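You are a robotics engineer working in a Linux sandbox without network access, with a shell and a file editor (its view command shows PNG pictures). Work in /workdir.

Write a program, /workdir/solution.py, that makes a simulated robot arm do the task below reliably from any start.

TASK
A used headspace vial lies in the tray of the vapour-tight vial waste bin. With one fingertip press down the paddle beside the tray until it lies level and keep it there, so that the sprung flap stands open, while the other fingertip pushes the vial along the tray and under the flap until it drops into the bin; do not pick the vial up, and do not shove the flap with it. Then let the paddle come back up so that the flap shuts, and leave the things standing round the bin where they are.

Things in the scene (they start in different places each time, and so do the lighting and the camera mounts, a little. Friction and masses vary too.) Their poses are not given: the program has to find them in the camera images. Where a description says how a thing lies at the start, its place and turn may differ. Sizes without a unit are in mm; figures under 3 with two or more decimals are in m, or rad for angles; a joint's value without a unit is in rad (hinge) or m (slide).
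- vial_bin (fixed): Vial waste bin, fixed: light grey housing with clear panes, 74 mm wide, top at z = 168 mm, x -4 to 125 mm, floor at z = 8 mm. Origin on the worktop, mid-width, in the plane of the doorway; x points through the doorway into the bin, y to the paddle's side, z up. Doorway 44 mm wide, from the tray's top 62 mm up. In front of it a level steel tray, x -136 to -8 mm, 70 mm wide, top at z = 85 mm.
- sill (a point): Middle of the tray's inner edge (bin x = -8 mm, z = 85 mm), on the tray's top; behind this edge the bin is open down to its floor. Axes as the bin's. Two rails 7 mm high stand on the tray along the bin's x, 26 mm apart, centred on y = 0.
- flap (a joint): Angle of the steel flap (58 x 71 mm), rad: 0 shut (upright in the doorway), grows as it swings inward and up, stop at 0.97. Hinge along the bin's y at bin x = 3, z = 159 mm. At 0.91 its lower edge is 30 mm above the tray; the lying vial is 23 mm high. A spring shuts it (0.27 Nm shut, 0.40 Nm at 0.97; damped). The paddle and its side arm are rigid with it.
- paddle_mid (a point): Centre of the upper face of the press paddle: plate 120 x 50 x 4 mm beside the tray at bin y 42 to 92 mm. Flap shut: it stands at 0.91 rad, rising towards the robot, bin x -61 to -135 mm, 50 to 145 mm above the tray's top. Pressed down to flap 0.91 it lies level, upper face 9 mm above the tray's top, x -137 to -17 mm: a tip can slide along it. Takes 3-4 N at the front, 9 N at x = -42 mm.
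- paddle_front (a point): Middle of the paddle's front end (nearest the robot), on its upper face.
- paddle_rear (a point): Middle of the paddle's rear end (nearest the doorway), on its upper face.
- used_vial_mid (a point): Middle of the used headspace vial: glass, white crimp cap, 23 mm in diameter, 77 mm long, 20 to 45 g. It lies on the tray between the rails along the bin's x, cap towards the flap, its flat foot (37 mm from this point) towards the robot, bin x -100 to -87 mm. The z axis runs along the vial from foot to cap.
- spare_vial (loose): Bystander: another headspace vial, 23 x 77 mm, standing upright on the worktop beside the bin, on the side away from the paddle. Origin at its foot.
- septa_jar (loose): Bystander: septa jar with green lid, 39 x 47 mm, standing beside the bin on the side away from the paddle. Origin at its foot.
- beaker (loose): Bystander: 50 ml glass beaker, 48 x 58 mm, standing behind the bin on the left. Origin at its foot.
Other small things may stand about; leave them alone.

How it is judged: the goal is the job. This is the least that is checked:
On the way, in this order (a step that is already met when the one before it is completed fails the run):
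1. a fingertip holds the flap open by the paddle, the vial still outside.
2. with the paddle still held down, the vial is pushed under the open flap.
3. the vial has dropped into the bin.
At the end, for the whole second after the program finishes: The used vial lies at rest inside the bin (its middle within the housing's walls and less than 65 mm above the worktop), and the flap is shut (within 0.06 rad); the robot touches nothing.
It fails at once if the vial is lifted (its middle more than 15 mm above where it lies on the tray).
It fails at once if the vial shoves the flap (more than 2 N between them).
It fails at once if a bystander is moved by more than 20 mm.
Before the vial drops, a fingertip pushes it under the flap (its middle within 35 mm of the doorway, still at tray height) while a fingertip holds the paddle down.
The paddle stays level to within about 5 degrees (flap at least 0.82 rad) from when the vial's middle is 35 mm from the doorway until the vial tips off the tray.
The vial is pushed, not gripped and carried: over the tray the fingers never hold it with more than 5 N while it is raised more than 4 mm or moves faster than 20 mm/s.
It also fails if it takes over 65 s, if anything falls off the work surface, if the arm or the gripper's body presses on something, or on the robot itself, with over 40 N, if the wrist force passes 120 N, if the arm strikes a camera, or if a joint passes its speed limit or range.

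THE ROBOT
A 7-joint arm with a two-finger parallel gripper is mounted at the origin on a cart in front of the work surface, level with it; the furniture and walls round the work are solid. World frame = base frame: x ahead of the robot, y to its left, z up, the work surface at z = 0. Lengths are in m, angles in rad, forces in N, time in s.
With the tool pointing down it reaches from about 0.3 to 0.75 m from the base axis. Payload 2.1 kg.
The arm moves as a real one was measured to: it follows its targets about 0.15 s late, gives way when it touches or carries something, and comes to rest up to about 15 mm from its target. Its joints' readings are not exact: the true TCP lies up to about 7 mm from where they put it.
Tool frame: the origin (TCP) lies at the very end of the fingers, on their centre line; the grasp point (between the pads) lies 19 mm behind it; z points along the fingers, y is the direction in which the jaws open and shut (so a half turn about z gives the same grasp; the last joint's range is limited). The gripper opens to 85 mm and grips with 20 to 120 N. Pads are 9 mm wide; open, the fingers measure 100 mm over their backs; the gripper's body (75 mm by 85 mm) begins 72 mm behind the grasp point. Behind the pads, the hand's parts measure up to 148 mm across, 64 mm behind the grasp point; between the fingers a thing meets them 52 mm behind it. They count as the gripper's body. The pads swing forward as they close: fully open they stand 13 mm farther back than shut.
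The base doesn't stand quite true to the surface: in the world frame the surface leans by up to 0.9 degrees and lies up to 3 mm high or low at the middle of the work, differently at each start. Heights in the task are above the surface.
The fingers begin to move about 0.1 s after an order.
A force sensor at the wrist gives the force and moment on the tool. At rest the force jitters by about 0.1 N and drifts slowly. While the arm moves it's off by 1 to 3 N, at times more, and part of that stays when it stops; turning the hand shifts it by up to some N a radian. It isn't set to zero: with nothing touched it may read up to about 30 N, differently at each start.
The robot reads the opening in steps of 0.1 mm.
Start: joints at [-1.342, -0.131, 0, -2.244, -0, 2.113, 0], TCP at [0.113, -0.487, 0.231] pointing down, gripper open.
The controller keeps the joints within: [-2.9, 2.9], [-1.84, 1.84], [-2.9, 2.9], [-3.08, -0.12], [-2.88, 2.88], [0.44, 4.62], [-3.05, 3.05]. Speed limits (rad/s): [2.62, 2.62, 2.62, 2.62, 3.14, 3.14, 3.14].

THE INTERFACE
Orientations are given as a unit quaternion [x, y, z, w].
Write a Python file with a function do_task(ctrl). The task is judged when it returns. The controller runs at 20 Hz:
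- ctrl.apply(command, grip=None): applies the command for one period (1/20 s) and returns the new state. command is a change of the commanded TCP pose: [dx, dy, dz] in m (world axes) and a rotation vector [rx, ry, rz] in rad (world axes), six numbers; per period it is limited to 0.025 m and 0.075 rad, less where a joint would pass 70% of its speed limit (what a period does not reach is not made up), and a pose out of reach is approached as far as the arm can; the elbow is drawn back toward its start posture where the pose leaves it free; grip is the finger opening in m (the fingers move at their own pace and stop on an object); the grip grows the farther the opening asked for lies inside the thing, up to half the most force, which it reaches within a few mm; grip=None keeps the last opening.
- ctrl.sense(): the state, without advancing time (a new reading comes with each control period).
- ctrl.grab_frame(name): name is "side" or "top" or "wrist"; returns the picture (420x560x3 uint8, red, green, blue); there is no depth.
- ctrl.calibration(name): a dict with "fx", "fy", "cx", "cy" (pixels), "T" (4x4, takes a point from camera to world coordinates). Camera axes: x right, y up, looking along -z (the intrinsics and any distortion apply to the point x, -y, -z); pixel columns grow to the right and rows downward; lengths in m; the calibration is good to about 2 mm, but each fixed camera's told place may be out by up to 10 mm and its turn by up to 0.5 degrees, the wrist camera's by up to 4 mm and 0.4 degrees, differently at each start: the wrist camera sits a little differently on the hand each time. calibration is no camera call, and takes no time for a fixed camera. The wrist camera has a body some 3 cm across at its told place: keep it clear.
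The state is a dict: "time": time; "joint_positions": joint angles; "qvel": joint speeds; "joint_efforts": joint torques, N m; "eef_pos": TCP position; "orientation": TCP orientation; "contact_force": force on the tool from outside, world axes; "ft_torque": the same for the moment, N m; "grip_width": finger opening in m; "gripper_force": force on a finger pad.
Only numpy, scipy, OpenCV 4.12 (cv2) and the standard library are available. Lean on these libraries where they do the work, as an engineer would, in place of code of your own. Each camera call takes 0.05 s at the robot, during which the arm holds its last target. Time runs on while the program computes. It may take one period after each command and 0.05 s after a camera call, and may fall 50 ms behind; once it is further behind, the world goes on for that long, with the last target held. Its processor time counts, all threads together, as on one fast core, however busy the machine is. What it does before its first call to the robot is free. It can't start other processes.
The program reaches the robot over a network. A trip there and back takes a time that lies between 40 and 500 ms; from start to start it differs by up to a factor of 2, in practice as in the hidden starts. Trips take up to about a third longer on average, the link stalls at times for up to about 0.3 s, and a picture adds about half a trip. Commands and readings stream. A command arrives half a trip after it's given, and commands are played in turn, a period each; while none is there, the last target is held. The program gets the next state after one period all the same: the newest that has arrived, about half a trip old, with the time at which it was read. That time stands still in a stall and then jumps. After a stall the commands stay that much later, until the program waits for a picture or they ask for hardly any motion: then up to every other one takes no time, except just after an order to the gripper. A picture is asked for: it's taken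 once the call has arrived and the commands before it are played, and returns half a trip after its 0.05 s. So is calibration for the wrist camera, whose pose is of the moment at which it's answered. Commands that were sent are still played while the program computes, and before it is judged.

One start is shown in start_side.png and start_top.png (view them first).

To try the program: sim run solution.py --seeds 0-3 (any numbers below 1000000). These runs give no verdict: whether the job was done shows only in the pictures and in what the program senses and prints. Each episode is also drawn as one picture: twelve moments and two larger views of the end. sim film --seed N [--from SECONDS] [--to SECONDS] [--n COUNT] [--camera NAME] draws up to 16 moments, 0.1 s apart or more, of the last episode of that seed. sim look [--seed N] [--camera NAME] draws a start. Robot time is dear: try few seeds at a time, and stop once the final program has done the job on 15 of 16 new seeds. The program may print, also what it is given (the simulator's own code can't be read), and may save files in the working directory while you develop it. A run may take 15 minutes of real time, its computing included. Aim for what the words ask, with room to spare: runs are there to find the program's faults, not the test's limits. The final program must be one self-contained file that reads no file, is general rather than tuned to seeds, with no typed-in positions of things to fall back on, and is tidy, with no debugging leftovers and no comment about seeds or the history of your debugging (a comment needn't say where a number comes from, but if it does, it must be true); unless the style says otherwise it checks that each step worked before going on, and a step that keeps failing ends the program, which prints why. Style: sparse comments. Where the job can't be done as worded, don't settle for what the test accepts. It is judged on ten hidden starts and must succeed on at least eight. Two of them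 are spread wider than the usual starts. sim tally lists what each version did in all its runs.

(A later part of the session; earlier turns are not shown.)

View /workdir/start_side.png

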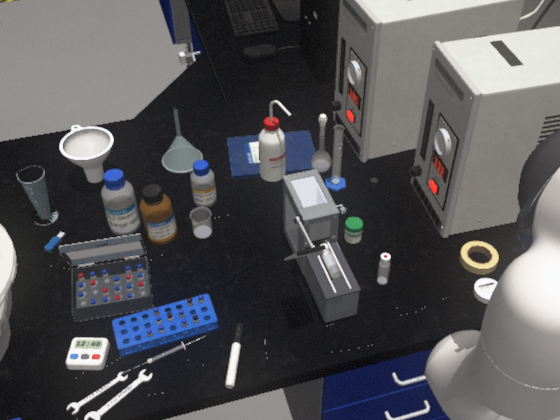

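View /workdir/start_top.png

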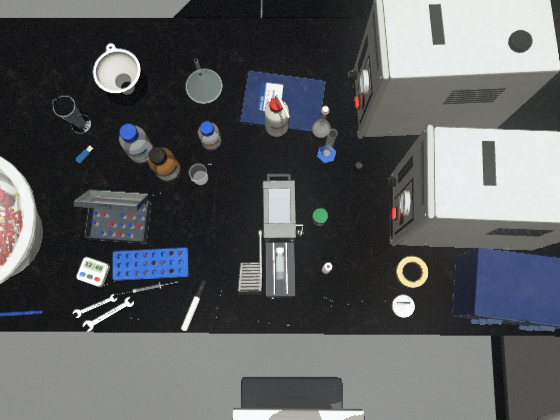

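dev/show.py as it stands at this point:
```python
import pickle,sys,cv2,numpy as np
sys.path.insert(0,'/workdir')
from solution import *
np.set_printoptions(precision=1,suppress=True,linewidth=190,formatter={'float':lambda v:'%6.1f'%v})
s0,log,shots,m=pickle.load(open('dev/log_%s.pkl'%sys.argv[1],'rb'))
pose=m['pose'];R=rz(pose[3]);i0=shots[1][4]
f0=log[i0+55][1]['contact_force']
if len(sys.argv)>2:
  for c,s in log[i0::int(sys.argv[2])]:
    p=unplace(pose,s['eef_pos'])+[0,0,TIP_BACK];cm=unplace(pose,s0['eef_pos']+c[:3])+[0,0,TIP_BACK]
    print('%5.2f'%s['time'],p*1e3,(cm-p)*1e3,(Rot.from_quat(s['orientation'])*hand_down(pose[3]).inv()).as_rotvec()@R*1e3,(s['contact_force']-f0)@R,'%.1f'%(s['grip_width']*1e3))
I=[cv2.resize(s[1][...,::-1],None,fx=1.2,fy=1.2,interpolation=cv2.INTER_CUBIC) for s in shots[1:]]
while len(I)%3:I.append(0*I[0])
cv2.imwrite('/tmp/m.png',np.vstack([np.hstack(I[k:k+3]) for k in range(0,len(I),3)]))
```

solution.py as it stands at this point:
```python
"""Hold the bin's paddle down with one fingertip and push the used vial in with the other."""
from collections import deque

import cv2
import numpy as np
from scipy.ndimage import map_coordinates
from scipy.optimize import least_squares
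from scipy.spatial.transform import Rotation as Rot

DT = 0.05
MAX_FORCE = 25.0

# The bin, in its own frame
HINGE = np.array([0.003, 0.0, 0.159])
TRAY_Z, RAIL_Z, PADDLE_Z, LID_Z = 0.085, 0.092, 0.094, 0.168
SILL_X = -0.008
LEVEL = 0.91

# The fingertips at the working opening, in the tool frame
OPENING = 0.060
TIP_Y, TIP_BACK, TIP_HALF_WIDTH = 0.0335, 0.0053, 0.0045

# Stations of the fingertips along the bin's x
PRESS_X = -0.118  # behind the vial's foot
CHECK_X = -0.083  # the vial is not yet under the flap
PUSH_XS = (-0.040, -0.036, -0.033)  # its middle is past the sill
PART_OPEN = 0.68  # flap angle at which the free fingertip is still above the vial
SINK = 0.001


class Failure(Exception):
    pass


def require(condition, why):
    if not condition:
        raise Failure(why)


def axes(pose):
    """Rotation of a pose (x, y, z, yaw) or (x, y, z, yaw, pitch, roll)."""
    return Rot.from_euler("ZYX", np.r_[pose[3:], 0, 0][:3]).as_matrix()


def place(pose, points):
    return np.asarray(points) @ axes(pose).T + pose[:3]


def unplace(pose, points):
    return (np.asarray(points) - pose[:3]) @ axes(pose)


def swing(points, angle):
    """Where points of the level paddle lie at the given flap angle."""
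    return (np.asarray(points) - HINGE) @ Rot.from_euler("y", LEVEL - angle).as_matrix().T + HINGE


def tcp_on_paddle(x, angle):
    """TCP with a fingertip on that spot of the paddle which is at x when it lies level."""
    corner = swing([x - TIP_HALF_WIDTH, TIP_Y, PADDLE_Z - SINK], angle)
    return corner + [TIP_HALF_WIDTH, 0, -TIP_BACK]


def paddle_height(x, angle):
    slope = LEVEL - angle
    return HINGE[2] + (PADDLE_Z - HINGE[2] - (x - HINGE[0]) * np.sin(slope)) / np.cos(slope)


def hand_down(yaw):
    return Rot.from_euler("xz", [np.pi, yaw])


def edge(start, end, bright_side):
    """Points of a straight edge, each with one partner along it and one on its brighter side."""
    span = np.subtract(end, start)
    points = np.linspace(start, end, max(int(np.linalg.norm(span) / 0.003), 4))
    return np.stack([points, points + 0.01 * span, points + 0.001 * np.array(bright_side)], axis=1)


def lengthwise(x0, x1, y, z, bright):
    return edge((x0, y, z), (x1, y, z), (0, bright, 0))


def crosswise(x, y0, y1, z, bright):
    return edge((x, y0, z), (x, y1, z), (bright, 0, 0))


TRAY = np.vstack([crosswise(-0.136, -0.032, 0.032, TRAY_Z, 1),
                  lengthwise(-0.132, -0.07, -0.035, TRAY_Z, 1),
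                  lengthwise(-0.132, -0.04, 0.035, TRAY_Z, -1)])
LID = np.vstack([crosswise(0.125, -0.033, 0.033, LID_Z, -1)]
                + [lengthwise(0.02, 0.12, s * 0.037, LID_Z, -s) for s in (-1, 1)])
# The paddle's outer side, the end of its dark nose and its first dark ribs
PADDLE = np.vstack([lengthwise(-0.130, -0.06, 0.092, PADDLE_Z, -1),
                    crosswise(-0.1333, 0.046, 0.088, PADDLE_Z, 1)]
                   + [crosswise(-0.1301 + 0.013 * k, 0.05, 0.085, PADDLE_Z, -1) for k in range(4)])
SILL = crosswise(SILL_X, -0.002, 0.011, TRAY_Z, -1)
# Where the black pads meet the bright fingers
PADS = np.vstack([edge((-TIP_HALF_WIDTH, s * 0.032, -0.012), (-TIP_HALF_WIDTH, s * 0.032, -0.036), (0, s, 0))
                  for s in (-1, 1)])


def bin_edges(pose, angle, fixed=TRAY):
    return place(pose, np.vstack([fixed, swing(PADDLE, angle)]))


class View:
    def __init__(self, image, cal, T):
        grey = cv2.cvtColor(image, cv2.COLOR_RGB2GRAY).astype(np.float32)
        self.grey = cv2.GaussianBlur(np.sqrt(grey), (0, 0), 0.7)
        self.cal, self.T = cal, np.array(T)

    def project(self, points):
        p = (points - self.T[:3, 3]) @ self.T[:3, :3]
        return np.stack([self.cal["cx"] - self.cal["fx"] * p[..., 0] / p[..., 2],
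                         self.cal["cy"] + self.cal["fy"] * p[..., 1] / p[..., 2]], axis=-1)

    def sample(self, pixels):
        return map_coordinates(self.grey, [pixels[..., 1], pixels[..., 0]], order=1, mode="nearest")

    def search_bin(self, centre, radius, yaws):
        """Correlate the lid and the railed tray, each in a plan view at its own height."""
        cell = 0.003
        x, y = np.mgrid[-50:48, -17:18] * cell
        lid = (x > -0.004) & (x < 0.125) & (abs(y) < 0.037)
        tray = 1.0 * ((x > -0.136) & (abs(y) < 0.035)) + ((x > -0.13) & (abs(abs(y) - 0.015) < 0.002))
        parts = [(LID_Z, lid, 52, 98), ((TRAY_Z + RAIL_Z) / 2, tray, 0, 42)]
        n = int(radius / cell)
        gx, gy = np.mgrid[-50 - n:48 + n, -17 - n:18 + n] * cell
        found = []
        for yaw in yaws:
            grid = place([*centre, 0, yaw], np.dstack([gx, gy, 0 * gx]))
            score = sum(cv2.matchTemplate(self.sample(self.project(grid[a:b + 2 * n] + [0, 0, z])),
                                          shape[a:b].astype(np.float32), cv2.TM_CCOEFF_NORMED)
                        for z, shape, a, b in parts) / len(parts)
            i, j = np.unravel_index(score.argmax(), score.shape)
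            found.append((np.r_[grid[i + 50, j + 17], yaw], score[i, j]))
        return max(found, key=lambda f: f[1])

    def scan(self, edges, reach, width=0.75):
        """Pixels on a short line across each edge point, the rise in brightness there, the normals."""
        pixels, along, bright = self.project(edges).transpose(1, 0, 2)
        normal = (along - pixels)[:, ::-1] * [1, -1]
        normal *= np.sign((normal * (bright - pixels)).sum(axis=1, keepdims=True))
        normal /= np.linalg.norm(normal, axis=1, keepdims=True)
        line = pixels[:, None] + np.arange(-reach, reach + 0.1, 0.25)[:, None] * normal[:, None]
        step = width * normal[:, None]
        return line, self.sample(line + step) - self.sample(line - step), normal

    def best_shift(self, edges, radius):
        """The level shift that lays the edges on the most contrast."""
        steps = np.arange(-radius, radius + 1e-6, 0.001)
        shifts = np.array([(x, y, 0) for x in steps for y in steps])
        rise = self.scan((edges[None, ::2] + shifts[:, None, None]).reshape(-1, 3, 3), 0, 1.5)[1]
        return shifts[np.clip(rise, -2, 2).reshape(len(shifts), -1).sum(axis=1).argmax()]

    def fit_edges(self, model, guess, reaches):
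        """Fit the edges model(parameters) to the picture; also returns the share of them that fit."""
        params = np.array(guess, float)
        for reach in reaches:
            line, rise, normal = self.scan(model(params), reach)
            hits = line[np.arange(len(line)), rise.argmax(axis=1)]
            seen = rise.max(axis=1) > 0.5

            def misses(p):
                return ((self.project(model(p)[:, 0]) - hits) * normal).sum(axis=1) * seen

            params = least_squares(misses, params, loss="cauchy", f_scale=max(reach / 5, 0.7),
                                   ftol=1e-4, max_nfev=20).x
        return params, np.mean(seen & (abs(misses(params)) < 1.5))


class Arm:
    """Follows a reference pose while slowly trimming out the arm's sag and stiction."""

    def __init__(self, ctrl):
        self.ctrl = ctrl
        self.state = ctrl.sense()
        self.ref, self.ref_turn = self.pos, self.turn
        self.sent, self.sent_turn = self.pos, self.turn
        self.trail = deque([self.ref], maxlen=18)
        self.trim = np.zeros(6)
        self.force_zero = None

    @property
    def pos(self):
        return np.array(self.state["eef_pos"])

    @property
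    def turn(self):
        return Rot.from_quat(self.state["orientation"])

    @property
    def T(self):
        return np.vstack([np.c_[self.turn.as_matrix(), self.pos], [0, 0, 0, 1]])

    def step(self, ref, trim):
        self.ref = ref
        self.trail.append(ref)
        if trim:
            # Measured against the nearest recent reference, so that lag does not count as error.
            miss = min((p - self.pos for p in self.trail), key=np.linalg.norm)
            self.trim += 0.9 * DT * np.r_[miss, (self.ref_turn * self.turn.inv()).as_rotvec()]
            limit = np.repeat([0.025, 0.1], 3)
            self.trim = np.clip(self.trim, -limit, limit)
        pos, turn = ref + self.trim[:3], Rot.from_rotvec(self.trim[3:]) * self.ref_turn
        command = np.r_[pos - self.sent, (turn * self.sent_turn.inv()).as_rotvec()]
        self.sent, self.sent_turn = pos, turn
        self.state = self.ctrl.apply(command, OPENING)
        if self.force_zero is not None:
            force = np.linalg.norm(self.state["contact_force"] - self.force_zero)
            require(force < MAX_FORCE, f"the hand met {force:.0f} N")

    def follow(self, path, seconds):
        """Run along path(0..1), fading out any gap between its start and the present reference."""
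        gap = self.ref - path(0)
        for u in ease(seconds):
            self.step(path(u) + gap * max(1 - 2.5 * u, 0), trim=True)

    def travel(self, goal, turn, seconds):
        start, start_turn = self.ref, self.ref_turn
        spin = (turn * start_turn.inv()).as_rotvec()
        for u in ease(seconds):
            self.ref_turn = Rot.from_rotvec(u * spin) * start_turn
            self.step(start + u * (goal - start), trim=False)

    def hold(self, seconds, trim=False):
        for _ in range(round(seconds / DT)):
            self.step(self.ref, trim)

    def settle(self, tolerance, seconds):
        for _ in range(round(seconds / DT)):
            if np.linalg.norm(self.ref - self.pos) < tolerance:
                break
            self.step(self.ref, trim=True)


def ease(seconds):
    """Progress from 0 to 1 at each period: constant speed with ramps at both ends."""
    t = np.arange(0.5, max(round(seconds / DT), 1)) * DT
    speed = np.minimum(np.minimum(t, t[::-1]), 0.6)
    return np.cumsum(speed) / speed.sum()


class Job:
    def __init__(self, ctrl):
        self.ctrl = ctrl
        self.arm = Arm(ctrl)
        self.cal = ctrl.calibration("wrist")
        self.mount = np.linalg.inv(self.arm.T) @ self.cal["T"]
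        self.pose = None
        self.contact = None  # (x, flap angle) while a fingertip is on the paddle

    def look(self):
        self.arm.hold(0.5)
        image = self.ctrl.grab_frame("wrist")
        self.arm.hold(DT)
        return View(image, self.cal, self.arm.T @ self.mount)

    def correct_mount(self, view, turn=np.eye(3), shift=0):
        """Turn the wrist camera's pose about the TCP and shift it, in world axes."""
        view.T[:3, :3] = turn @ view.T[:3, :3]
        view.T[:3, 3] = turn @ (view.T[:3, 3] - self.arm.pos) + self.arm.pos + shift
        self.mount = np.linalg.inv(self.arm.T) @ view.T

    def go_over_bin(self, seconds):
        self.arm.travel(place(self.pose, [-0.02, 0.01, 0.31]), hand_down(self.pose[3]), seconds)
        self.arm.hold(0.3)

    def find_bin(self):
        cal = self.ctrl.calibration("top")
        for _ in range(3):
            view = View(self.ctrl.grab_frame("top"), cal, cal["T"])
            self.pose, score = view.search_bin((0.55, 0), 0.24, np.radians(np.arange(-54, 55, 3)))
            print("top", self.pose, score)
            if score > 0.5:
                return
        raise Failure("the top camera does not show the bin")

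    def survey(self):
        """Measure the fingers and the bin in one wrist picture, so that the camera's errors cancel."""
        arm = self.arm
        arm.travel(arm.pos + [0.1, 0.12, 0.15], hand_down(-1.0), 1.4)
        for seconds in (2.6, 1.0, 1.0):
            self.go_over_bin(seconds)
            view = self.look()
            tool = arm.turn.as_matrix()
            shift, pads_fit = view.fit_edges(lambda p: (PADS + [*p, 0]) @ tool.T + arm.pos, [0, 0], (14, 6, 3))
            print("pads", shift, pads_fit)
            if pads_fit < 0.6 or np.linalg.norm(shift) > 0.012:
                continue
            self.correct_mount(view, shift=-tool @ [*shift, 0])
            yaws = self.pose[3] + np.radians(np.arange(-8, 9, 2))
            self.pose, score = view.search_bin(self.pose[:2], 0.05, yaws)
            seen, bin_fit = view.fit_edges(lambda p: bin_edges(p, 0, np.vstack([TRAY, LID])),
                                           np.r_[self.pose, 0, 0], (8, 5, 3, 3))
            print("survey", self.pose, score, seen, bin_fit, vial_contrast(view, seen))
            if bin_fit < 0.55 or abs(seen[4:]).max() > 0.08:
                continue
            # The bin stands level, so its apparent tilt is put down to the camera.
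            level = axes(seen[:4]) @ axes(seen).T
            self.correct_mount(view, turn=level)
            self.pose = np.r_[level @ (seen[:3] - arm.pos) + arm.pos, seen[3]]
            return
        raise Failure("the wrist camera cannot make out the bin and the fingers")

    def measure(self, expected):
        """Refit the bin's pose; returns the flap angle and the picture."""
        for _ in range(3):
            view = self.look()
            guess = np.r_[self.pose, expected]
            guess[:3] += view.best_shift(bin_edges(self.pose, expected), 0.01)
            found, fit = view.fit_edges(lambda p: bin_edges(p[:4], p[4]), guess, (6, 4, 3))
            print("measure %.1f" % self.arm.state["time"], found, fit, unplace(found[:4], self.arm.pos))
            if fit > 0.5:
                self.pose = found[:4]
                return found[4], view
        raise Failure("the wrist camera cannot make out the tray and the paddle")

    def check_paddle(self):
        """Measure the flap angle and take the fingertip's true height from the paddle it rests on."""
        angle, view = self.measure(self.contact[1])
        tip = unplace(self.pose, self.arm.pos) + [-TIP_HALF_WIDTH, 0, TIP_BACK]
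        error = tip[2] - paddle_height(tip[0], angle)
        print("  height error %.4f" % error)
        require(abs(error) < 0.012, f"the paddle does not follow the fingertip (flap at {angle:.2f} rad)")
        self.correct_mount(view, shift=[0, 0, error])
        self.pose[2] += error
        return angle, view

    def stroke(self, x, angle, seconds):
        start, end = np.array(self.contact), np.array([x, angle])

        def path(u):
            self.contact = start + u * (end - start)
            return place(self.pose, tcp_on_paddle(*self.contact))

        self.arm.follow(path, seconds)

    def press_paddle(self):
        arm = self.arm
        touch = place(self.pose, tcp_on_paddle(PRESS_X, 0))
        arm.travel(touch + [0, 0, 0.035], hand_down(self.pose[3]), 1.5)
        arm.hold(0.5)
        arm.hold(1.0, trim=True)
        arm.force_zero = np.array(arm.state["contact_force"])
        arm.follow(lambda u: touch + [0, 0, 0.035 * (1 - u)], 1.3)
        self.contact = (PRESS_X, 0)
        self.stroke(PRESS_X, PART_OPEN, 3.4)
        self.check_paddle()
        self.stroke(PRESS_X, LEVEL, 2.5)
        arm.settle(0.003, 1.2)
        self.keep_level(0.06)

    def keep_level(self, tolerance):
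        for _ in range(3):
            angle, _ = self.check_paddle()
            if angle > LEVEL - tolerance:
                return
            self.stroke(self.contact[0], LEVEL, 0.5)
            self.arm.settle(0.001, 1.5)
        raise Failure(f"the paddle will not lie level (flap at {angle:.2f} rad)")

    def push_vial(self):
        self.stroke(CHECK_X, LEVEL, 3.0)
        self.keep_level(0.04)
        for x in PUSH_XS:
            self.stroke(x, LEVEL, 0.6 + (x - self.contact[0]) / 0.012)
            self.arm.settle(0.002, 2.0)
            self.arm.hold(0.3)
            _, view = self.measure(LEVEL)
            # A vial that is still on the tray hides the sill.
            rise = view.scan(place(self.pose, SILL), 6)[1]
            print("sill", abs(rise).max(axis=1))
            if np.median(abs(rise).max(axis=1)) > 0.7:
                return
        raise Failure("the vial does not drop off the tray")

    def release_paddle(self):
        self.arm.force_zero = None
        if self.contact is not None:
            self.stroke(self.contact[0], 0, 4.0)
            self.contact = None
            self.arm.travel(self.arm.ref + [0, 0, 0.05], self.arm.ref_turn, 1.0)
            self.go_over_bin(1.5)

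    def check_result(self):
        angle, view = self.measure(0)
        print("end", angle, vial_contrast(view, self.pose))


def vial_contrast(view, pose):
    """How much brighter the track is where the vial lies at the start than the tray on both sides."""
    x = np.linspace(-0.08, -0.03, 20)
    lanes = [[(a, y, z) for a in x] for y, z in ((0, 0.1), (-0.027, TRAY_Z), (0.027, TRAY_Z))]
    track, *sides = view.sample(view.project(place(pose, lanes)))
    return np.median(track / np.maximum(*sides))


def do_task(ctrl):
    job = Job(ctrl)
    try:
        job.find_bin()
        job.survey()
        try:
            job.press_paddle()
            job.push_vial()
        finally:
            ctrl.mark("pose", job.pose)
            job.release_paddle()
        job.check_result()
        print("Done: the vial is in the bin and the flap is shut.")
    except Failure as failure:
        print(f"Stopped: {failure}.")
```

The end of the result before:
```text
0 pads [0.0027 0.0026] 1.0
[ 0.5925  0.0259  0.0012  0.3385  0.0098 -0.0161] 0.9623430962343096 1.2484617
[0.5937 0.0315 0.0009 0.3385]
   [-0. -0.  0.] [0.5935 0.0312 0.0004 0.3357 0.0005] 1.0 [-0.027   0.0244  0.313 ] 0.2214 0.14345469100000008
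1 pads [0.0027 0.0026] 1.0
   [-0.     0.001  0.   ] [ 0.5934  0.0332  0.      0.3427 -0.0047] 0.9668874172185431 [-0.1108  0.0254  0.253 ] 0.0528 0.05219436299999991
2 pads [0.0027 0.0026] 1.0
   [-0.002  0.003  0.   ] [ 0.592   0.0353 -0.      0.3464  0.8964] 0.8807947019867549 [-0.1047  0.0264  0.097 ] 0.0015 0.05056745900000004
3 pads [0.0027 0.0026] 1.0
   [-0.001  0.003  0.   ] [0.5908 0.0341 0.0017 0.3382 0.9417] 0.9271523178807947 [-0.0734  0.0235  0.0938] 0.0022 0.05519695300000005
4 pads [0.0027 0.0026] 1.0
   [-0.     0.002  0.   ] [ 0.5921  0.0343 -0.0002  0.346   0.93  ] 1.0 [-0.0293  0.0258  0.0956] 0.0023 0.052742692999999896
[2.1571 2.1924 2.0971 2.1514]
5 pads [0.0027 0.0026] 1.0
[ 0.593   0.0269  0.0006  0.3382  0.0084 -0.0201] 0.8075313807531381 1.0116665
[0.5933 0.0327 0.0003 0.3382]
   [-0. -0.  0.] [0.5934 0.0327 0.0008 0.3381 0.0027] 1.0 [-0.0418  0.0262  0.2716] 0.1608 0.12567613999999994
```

```bash
cd /workdir; sed -i 's/CHECK_X = -0.083/CHECK_X = -0.086/' solution.py; cat solution.py dev/hook.py > dev/run.py; sim run dev/run.py --seeds 1-3 | tee /tmp/o; python3 dev/show.py $(grep -oP 'log \K\d+' /tmp/o | sed -n 2p) 7
```

View /tmp/m.png

```text
seed 1: ran (36.39 s, 0.16 s of it while the program computed)
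  peaks (forces smoothed over 0.04 s; joint_speed as a share of its limit): {'wrist_N': 4.9, 'joint_speed': 0.21}
  printed:
    top [0.5847 0.0519 0.     0.3665] 0.78954744
    pads [0.0027 0.0026] 1.0
    survey [0.5933 0.0295 0.     0.3665] 0.7913286 [ 0.5927  0.0258  0.0013  0.3381  0.0089 -0.0165] 0.9330543933054394 1.2308333
    measure 14.3 [0.5922 0.0353 0.0007 0.346  0.6728] 0.6622516556291391 [-0.1294  0.0322  0.1222]
      height error 0.0023
    measure 17.8 [0.592  0.0357 0.0028 0.3463 0.8959] 0.6357615894039735 [-0.1182  0.0327  0.0902]
      height error -0.0003
    measure 21.7 [0.5922 0.0354 0.0022 0.3477 0.9218] 0.9668874172185431 [-0.0844  0.0339  0.0875]
      height error -0.0001
    measure 27.3 [0.5921 0.0344 0.0019 0.3452 0.9312] 0.9933774834437086 [-0.0402  0.0343  0.0879]
    sill [2.228  2.2897 2.3294 2.3755]
    measure 34.9 [ 0.5933  0.0314  0.0024  0.3358 -0.0001] 1.0 [-0.0246  0.0165  0.3003]
    end -0.00013939709529747627 1.0154775
    Done: the vial is in the bin and the flap is shut.
    log 54007
seed 2: ran (38.37 s, 0.25 s of it while the program computed)
  peaks (forces smoothed over 0.04 s; joint_speed as a share of its limit): {'wrist_N': 4.74, 'joint_speed': 0.24}
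  printed:
    top [ 0.5777  0.0951  0.     -0.3142] 0.85800785
    pads [ 0.0041 -0.0007] 1.0
    survey [ 0.574   0.0837  0.     -0.3142] 0.8544978 [ 0.5744  0.0841 -0.0003 -0.3169 -0.0125  0.0004] 0.9581589958158996 1.3096313
    measure 15.0 [ 0.5724  0.0901 -0.0019 -0.3105  0.6712] 0.7284768211920529 [-0.1291  0.0307  0.1233]
      height error 0.0032
    measure 18.9 [ 0.5725  0.0908  0.0013 -0.3099  0.9012] 0.7284768211920529 [-0.118   0.0309  0.0897]
      height error -0.0001
    measure 22.9 [ 0.5726  0.0905  0.0014 -0.3104  0.9268] 0.9072847682119205 [-0.0869  0.0364  0.0871]
      height error 0.0000
    measure 28.8 [ 0.5721  0.0901  0.0019 -0.3113  0.9539] 1.0 [-0.0402  0.0337  0.0871]
    sill [1.5218 2.7879 2.9634 1.5542]
    measure 36.8 [ 0.5704  0.0851  0.0021 -0.3214  0.0024] 1.0 [-0.0284  0.0134  0.3025]
    end 0.0024450675188739685 0.7556177
    Done: the vial is in the bin and the flap is shut.
    log 55417
seed 3: ran (37.78 s, 0.19 s of it while the program computed)
  peaks (forces smoothed over 0.04 s; joint_speed as a share of its limit): {'wrist_N': 4.99, 'joint_speed': 0.2}
  printed:
    top [0.5476 0.0449 0.     0.0524] 0.8478427
    pads [ 0.0009 -0.0003] 1.0
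    survey [0.5508 0.0421 0.     0.0524] 0.7990855 [ 0.5515  0.041  -0.0009  0.0597 -0.0215 -0.0152] 0.9372384937238494 1.816178
    measure 14.8 [ 0.5483  0.0497 -0.0037  0.0615  0.6613] 0.5894039735099338 [-0.1337  0.03    0.1241]
      height error 0.0016
    measure 18.7 [ 0.549   0.0506 -0.0025  0.0654  0.8902] 0.6026490066225165 [-0.12    0.0329  0.0905]
      height error -0.0007
    measure 22.7 [ 0.549   0.0503 -0.0027  0.0652  0.9348] 0.8344370860927153 [-0.0852  0.0347  0.0865]
      height error 0.0002
    measure 28.4 [ 0.5491  0.0498 -0.0018  0.0664  0.9569] 1.0 [-0.0378  0.0342  0.0868]
    sill [1.6949 4.6118 3.046  1.5438]
    measure 36.2 [ 0.5452  0.0453 -0.0002  0.0568  0.0095] 0.9933774834437086 [-0.0213  0.0161  0.3011]
    end 0.009459839220752582 0.9963031
    Done: the vial is in the bin and the flap is shut.
    log 80317
seed 1 drawn, picture: /workdir/pics/film_6_1.png
seed 2 drawn, picture: /workdir/pics/film_6_2.png
seed 3 drawn, picture: /workdir/pics/film_6_3.png
3 run
Traceback (most recent call last):
  File "/workdir/dev/show.py", line 6, in <module>
    pose=m['pose'];R=rz(pose[3]);i0=shots[1][4]
                     ^^
NameError: name 'rz' is not defined
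```

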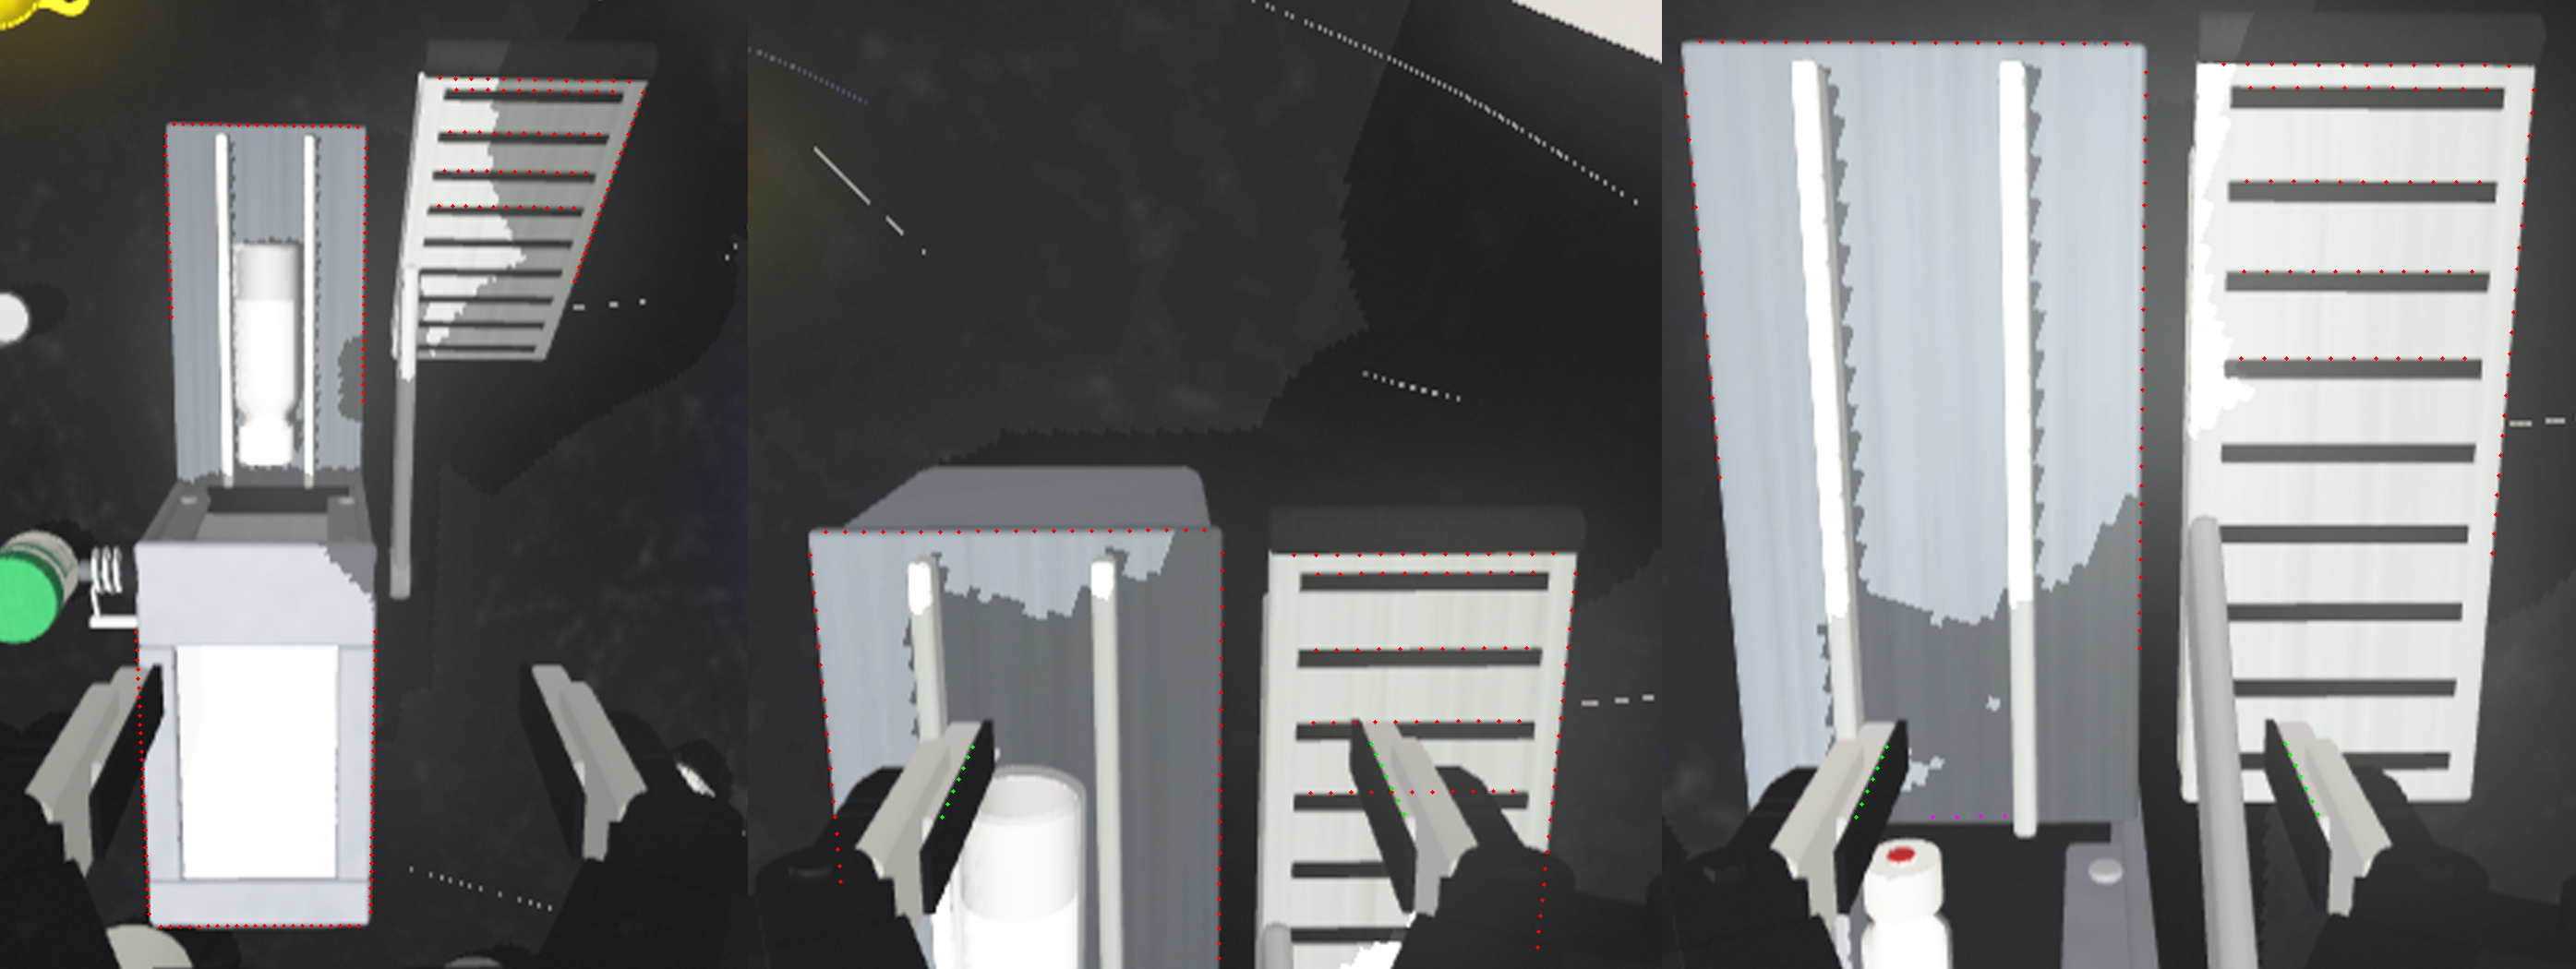

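```bash
cd /workdir; sed -i 's/rz(pose\[3\])/axes(pose)/' dev/show.py; python3 dev/show.py 55417; cp /tmp/m.png /tmp/m2.png;  python3 dev/show.py 80317 6
```

View /tmp/m.png

View /tmp/m2.png

```text
 6.07 [ -25.5    7.3  316.3] [   3.9   -1.7    0.8] [  13.9    4.9   -4.3] [  -0.1    0.1    0.1] 60.0
 6.37 [ -25.5    7.4  316.3] [  -4.8    0.3   -4.6] [  13.9    4.9   -4.2] [   0.0    0.1    0.2] 60.0
 6.67 [ -26.5    8.4  315.3] [ -30.0    5.4  -19.6] [  15.3    7.3   -3.6] [   0.3    0.1    0.9] 60.0
 6.97 [ -43.2   13.3  298.6] [ -48.2    8.7  -24.4] [  13.6   40.9    1.1] [   0.7    0.4    0.1] 60.0
 7.26 [ -76.5   18.2  279.6] [ -41.1    9.9  -21.5] [  -5.6   51.7    7.6] [   0.0    0.0   -0.0] 60.0
 7.56 [-109.9   23.2  260.2] [ -16.4    7.0   -7.5] [ -17.6   48.5   11.1] [  -0.1   -0.2   -0.3] 60.0
 7.86 [-123.6   24.9  252.6] [  -2.7    5.3    0.1] [ -18.9   38.8   10.7] [  -0.4   -0.4    0.2] 60.0
 8.17 [-127.3   26.6  250.4] [   1.1    4.0    2.6] [ -14.4   33.3    9.1] [  -0.1   -0.1    0.0] 60.0
 8.46 [-127.3   27.7  250.7] [   1.3    3.7    2.8] [  -8.0   32.3    7.0] [  -0.2   -0.1    0.2] 60.0
 8.77 [-126.6   29.2  250.6] [   0.9    2.7    3.4] [  -2.0   27.8    3.4] [  -0.1    0.1    0.1] 60.0
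 9.07 [-126.5   30.5  251.2] [   0.8    1.5    3.3] [   2.6   19.5   -1.1] [   0.0    0.2    0.1] 60.0
 9.36 [-126.5   31.6  251.7] [   0.8    0.3   -0.8] [   6.7   11.9   -5.1] [  -0.3   -0.1    0.2] 60.0
 9.66 [-126.5   32.5  251.6] [   1.0   -1.1  -12.0] [  10.5    6.1   -8.3] [  -0.1   -0.0    0.4] 60.0
 9.97 [-127.6   32.8  245.1] [   2.2   -2.2  -18.9] [  13.0    1.8  -10.6] [  -0.0   -0.3    0.1] 60.0
10.26 [-129.8   31.9  233.5] [   5.0   -1.8  -13.5] [  10.1   -4.9  -11.1] [   0.0   -0.5    0.4] 60.0
10.56 [-129.9   31.1  224.7] [   5.7   -1.4   -6.1] [   7.1  -13.5  -10.8] [   0.1    0.4    1.4] 60.0
10.86 [-128.7   30.8  221.7] [   2.9   -1.3   -8.7] [   4.8  -15.0   -9.9] [   0.2    0.3    1.5] 60.0
11.17 [-128.8   30.6  219.6] [   0.3   -1.2  -16.5] [   2.9  -12.3   -8.8] [   0.1    0.3    1.5] 60.0
11.46 [-131.0   30.5  211.9] [   0.4   -1.2  -19.1] [   1.5   -6.1   -8.1] [  -0.2    0.2    1.5] 60.0
11.77 [-133.8   30.4  201.1] [   1.6   -1.1  -18.6] [   0.4   -1.8   -7.4] [  -0.1    0.0    1.6] 60.0
12.07 [-135.8   30.4  191.0] [   2.6   -1.1  -18.7] [  -0.0    0.2   -7.1] [  -0.2    0.1    1.6] 60.0
12.36 [-137.2   30.4  181.0] [   3.6   -1.2  -18.9] [  -0.2    1.1   -6.9] [  -0.1    0.4    1.8] 60.0
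12.66 [-138.1   30.4  170.9] [   4.7   -1.3  -18.9] [  -0.1    1.1   -6.8] [  -0.4    0.4    1.9] 60.0
12.97 [-138.4   30.5  160.6] [   5.9   -1.4  -18.8] [   0.0    0.8   -6.7] [   0.0    0.6    1.7] 60.0
13.26 [-138.1   30.6  150.8] [   7.1   -1.6  -18.9] [   0.2    0.5   -6.7] [  -0.9    0.5    1.6] 60.0
13.57 [-137.1   30.8  140.4] [   7.3   -1.9  -14.4] [   0.4    0.4   -6.7] [  -0.9    1.0    1.6] 60.0
13.87 [-135.6   30.9  131.5] [   6.0   -2.1   -6.6] [   0.6    1.0   -6.5] [  -0.9    1.0    1.8] 60.0
14.17 [-134.5   30.7  127.6] [   4.8   -1.9   -2.7] [   0.4    0.7   -6.6] [  -0.9    1.2    1.9] 60.0
14.97 [-134.4   30.6  127.4] [   4.9   -1.8   -3.3] [   0.2    0.5   -6.4] [  -0.9    1.1    2.0] 60.0
15.27 [-134.4   30.6  127.4] [   6.3   -1.1   -6.9] [   0.2    0.5   -6.5] [  -0.9    1.1    2.1] 60.0
15.57 [-133.9   30.7  125.6] [   8.7    0.1  -10.8] [  -0.2   -0.1   -6.5] [  -0.7    0.5    1.9] 60.0
15.87 [-132.5   30.9  120.2] [  10.3    1.4  -10.7] [  -1.2   -0.6   -6.5] [  -0.9   -0.0    2.0] 60.0
16.17 [-130.6   31.1  113.9] [  10.4    1.5   -9.1] [  -2.3   -2.4   -6.5] [  -0.9   -0.8    2.1] 60.0
16.47 [-128.9   31.2  109.1] [  11.1    2.0   -8.6] [  -2.5   -3.8   -6.6] [  -1.1   -1.1    2.1] 60.0
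16.77 [-127.1   31.3  104.7] [  12.2    2.6   -8.6] [  -2.2   -2.3   -6.5] [  -1.4   -1.4    2.1] 60.0
17.07 [-124.5   32.1  100.3] [  11.6    2.5   -7.0] [  -1.6   -1.2   -6.1] [  -1.1   -1.1    2.3] 60.0
17.38 [-122.0   32.8   96.4] [  10.0    2.3   -3.6] [  -1.1    0.3   -6.0] [  -1.2   -1.3    2.2] 60.0
17.68 [-120.5   33.4   94.9] [   8.7    1.9   -2.0] [  -0.9    1.1   -6.0] [  -1.3   -1.3    2.3] 60.0
17.97 [-120.0   33.8   95.0] [   8.2    1.5   -2.2] [  -0.7    0.6   -5.9] [  -1.3   -1.1    2.3] 60.0
18.73 [-120.0   33.9   95.0] [   8.3    1.5   -2.3] [  -0.5    0.5   -6.1] [  -1.1   -1.1    2.2] 60.0
19.02 [-120.0   33.9   95.0] [  10.0    1.6   -3.1] [  -0.5    0.5   -6.1] [  -1.3   -1.0    2.2] 60.0
19.32 [-119.5   34.0   94.7] [  13.4    1.6   -3.6] [  -0.4    0.8   -6.0] [  -1.5   -0.9    2.3] 60.0
19.62 [-117.0   34.8   93.9] [  15.1    0.9   -3.7] [  -0.2    0.7   -5.5] [  -1.7   -0.5    2.1] 60.0
19.93 [-112.7   35.3   93.0] [  14.9    0.3   -3.4] [   0.3    0.8   -5.7] [  -1.9   -0.0    2.4] 60.0
20.23 [-108.6   35.5   92.2] [  14.8   -0.2   -2.8] [   0.7    0.6   -6.5] [  -2.1    0.2    2.1] 60.0
20.52 [-104.4   35.5   91.8] [  14.6   -0.5   -2.5] [   1.1   -0.5   -7.7] [  -2.1    0.0    2.2] 60.0
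20.82 [-100.1   35.4   91.8] [  14.3   -0.7   -2.6] [   1.6   -2.4   -8.9] [  -2.2    0.1    2.1] 60.0
21.12 [ -95.9   35.4   91.7] [  14.1   -0.9   -2.6] [   2.0   -4.2  -10.1] [  -2.1    0.2    2.4] 60.0
21.43 [ -91.4   35.4   91.6] [  12.3   -1.2   -2.5] [   2.5   -6.1  -11.2] [  -2.1   -0.0    2.5] 60.0
21.73 [ -87.6   35.4   91.3] [   9.1   -1.5   -2.2] [   2.8   -7.6  -12.1] [  -2.0    0.0    2.9] 60.0
22.02 [ -85.5   35.4   91.1] [   7.1   -1.5   -1.9] [   2.7   -8.1  -12.0] [  -2.3    0.3    2.3] 60.0
22.77 [ -85.3   35.4   91.0] [   6.9   -1.5   -1.8] [   2.5   -8.1  -11.9] [  -2.3    0.1    2.4] 60.0
23.07 [ -85.3   35.4   91.0] [   8.3   -1.8   -1.6] [   2.5   -8.1  -11.8] [  -2.3    0.3    2.4] 60.0
23.38 [ -84.2   35.4   91.3] [  10.4   -2.1   -1.6] [   2.3   -9.2  -11.5] [  -2.0   -0.0    2.4] 60.0
23.67 [ -81.1   35.2   91.5] [  10.8   -2.2   -1.6] [   2.0  -11.3  -11.6] [  -2.2    0.1    2.3] 60.0
23.98 [ -76.4   35.1   91.6] [   9.7   -2.4   -1.5] [   1.9  -14.1  -11.9] [  -2.5    0.1    2.6] 60.0
24.27 [ -71.8   35.1   91.7] [   8.7   -2.7   -1.3] [   1.9  -16.5  -12.3] [  -2.6    0.4    2.6] 60.0
24.57 [ -68.2   35.0   91.9] [   8.7   -2.9   -1.3] [   1.4  -13.7  -12.8] [  -2.7    0.2    2.8] 60.0
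24.88 [ -64.7   34.9   92.3] [   8.8   -2.9   -1.6] [   0.8   -9.3  -13.4] [  -2.6    0.3    2.7] 60.0
25.18 [ -61.3   34.8   92.5] [   9.0   -3.0   -1.8] [   0.2   -5.3  -13.9] [  -2.7    0.3    2.8] 60.0
25.48 [ -57.8   34.7   92.5] [   9.0   -3.1   -1.9] [  -0.3   -2.4  -14.4] [  -2.6    0.1    3.0] 60.0
25.77 [ -54.4   34.6   92.5] [   9.2   -3.2   -2.0] [  -0.6   -0.6  -14.4] [  -2.9    0.2    3.1] 60.0
26.07 [ -51.0   34.5   92.6] [   9.4   -3.2   -2.1] [  -0.7    0.4  -12.4] [  -3.2    0.2    2.9] 60.0
26.38 [ -47.6   34.4   92.6] [   9.6   -3.2   -2.2] [  -0.8    0.9  -10.1] [  -2.8   -0.0    3.2] 60.0
26.67 [ -44.2   34.4   92.5] [   9.4   -3.2   -2.2] [  -0.8    0.9   -8.2] [  -2.9    0.1    3.3] 60.0
26.98 [ -40.8   34.3   92.5] [   7.9   -3.2   -2.3] [  -0.8    1.3   -6.8] [  -3.1    0.0    3.3] 60.0
27.27 [ -38.5   34.3   92.3] [   5.8   -3.2   -2.1] [  -0.9    1.9   -6.0] [  -3.4    0.1    3.3] 60.0
27.57 [ -37.8   34.2   92.1] [   5.1   -3.1   -1.9] [  -0.9    2.4   -5.7] [  -3.5    0.1    3.1] 60.0
27.87 [ -37.8   34.2   92.1] [   5.1   -3.1   -1.9] [  -0.9    2.4   -5.7] [  -3.6   -0.0    3.2] 60.0
28.62 [ -37.8   34.2   92.1] [   4.1   -3.2   -1.5] [  -0.9    2.4   -5.7] [  -3.4   -0.0    3.2] 60.0
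28.92 [ -37.8   34.2   92.1] [   0.5   -3.3    1.0] [  -1.0    2.4   -5.7] [  -3.6   -0.1    3.2] 60.0
29.23 [ -37.9   34.2   92.1] [  -4.8   -3.4    5.4] [  -1.0    2.7   -5.7] [  -3.1    0.2    3.8] 60.0
29.52 [ -38.5   34.2   92.5] [  -9.4   -3.5   10.0] [  -1.2    4.6   -5.7] [  -2.9    0.6    3.5] 60.0
29.82 [ -42.1   33.8   96.3] [ -10.7   -3.3   11.5] [  -1.7    8.8   -5.7] [  -2.5    0.3    2.9] 60.0
30.12 [ -46.0   33.4  102.1] [ -11.5   -2.9   11.1] [  -1.6    5.0   -5.7] [  -1.7    0.2    3.4] 60.0
30.43 [ -49.9   33.0  107.8] [ -12.1   -2.4   10.7] [  -1.4    0.9   -5.7] [  -1.3    0.1    3.1] 60.0
30.72 [ -53.5   32.6  113.2] [ -12.6   -1.8   10.6] [  -1.3   -2.5   -5.7] [  -1.1    0.9    3.6] 60.0
31.02 [ -57.0   32.4  118.9] [ -12.8   -1.3   10.5] [  -1.3   -4.6   -5.3] [  -0.6    0.7    3.1] 60.0
31.32 [ -60.3   32.4  124.5] [ -12.8   -1.0   10.5] [  -1.5   -5.5   -4.7] [  -0.1    0.2    3.0] 60.0
31.62 [ -62.9   32.3  130.2] [ -12.8   -0.6   10.8] [  -1.6   -5.8   -4.2] [   0.0    0.3    3.0] 60.0
31.93 [ -65.2   32.3  136.3] [ -12.7   -0.2   10.5] [  -1.8   -5.9   -3.9] [   0.5    0.3    2.3] 60.0
32.22 [ -66.8   32.2  142.2] [ -12.6    0.2    7.9] [  -1.9   -6.0   -3.6] [   0.7    0.0    2.6] 60.0
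32.52 [ -67.9   32.2  147.3] [ -12.5    0.5    4.3] [  -2.0   -6.8   -3.5] [   1.2   -0.4    2.5] 60.0
32.83 [ -68.2   32.2  149.0] [ -12.1    0.5   17.6] [  -2.0   -7.5   -3.4] [   1.7   -0.3    2.8] 60.0
33.12 [ -70.1   32.2  152.6] [ -10.3    0.4   39.1] [  -2.4   -4.9   -2.9] [   0.9    0.2    0.1] 60.0
33.42 [ -73.3   32.3  177.7] [  -7.1    0.3   23.0] [  -3.2   -2.7   -2.0] [   0.2   -0.4    0.1] 60.0
33.73 [ -75.0   32.1  195.3] [  -0.9   -1.4   14.5] [  -3.5   -2.6   -2.1] [   0.3    0.2    0.4] 60.0
34.02 [ -74.1   32.2  198.2] [  11.6   -7.4   38.9] [  -3.7   -1.5   -2.1] [  -0.2   -0.2   -0.2] 60.0
34.33 [ -63.0   30.4  219.6] [  18.5  -13.5   54.0] [  -2.4   -7.2   -7.7] [   0.4    0.0   -0.3] 60.0
34.62 [ -47.0   23.3  257.6] [  15.9  -12.2   43.2] [   0.3  -15.1   -9.4] [   0.2    0.1    0.3] 60.0
34.92 [ -34.9   16.1  293.0] [   8.3   -7.0   16.9] [   1.3  -21.1   -7.5] [   0.4    0.1    1.0] 60.0
35.22 [ -26.4   12.8  307.3] [  -0.3   -3.7    2.7] [   0.5  -14.6   -5.6] [   0.1   -0.1    0.2] 60.0
35.52 [ -25.2   12.5  307.9] [  -1.4   -3.3    2.1] [  -0.1   -8.3   -5.0] [  -0.1    0.1    0.1] 60.0
```

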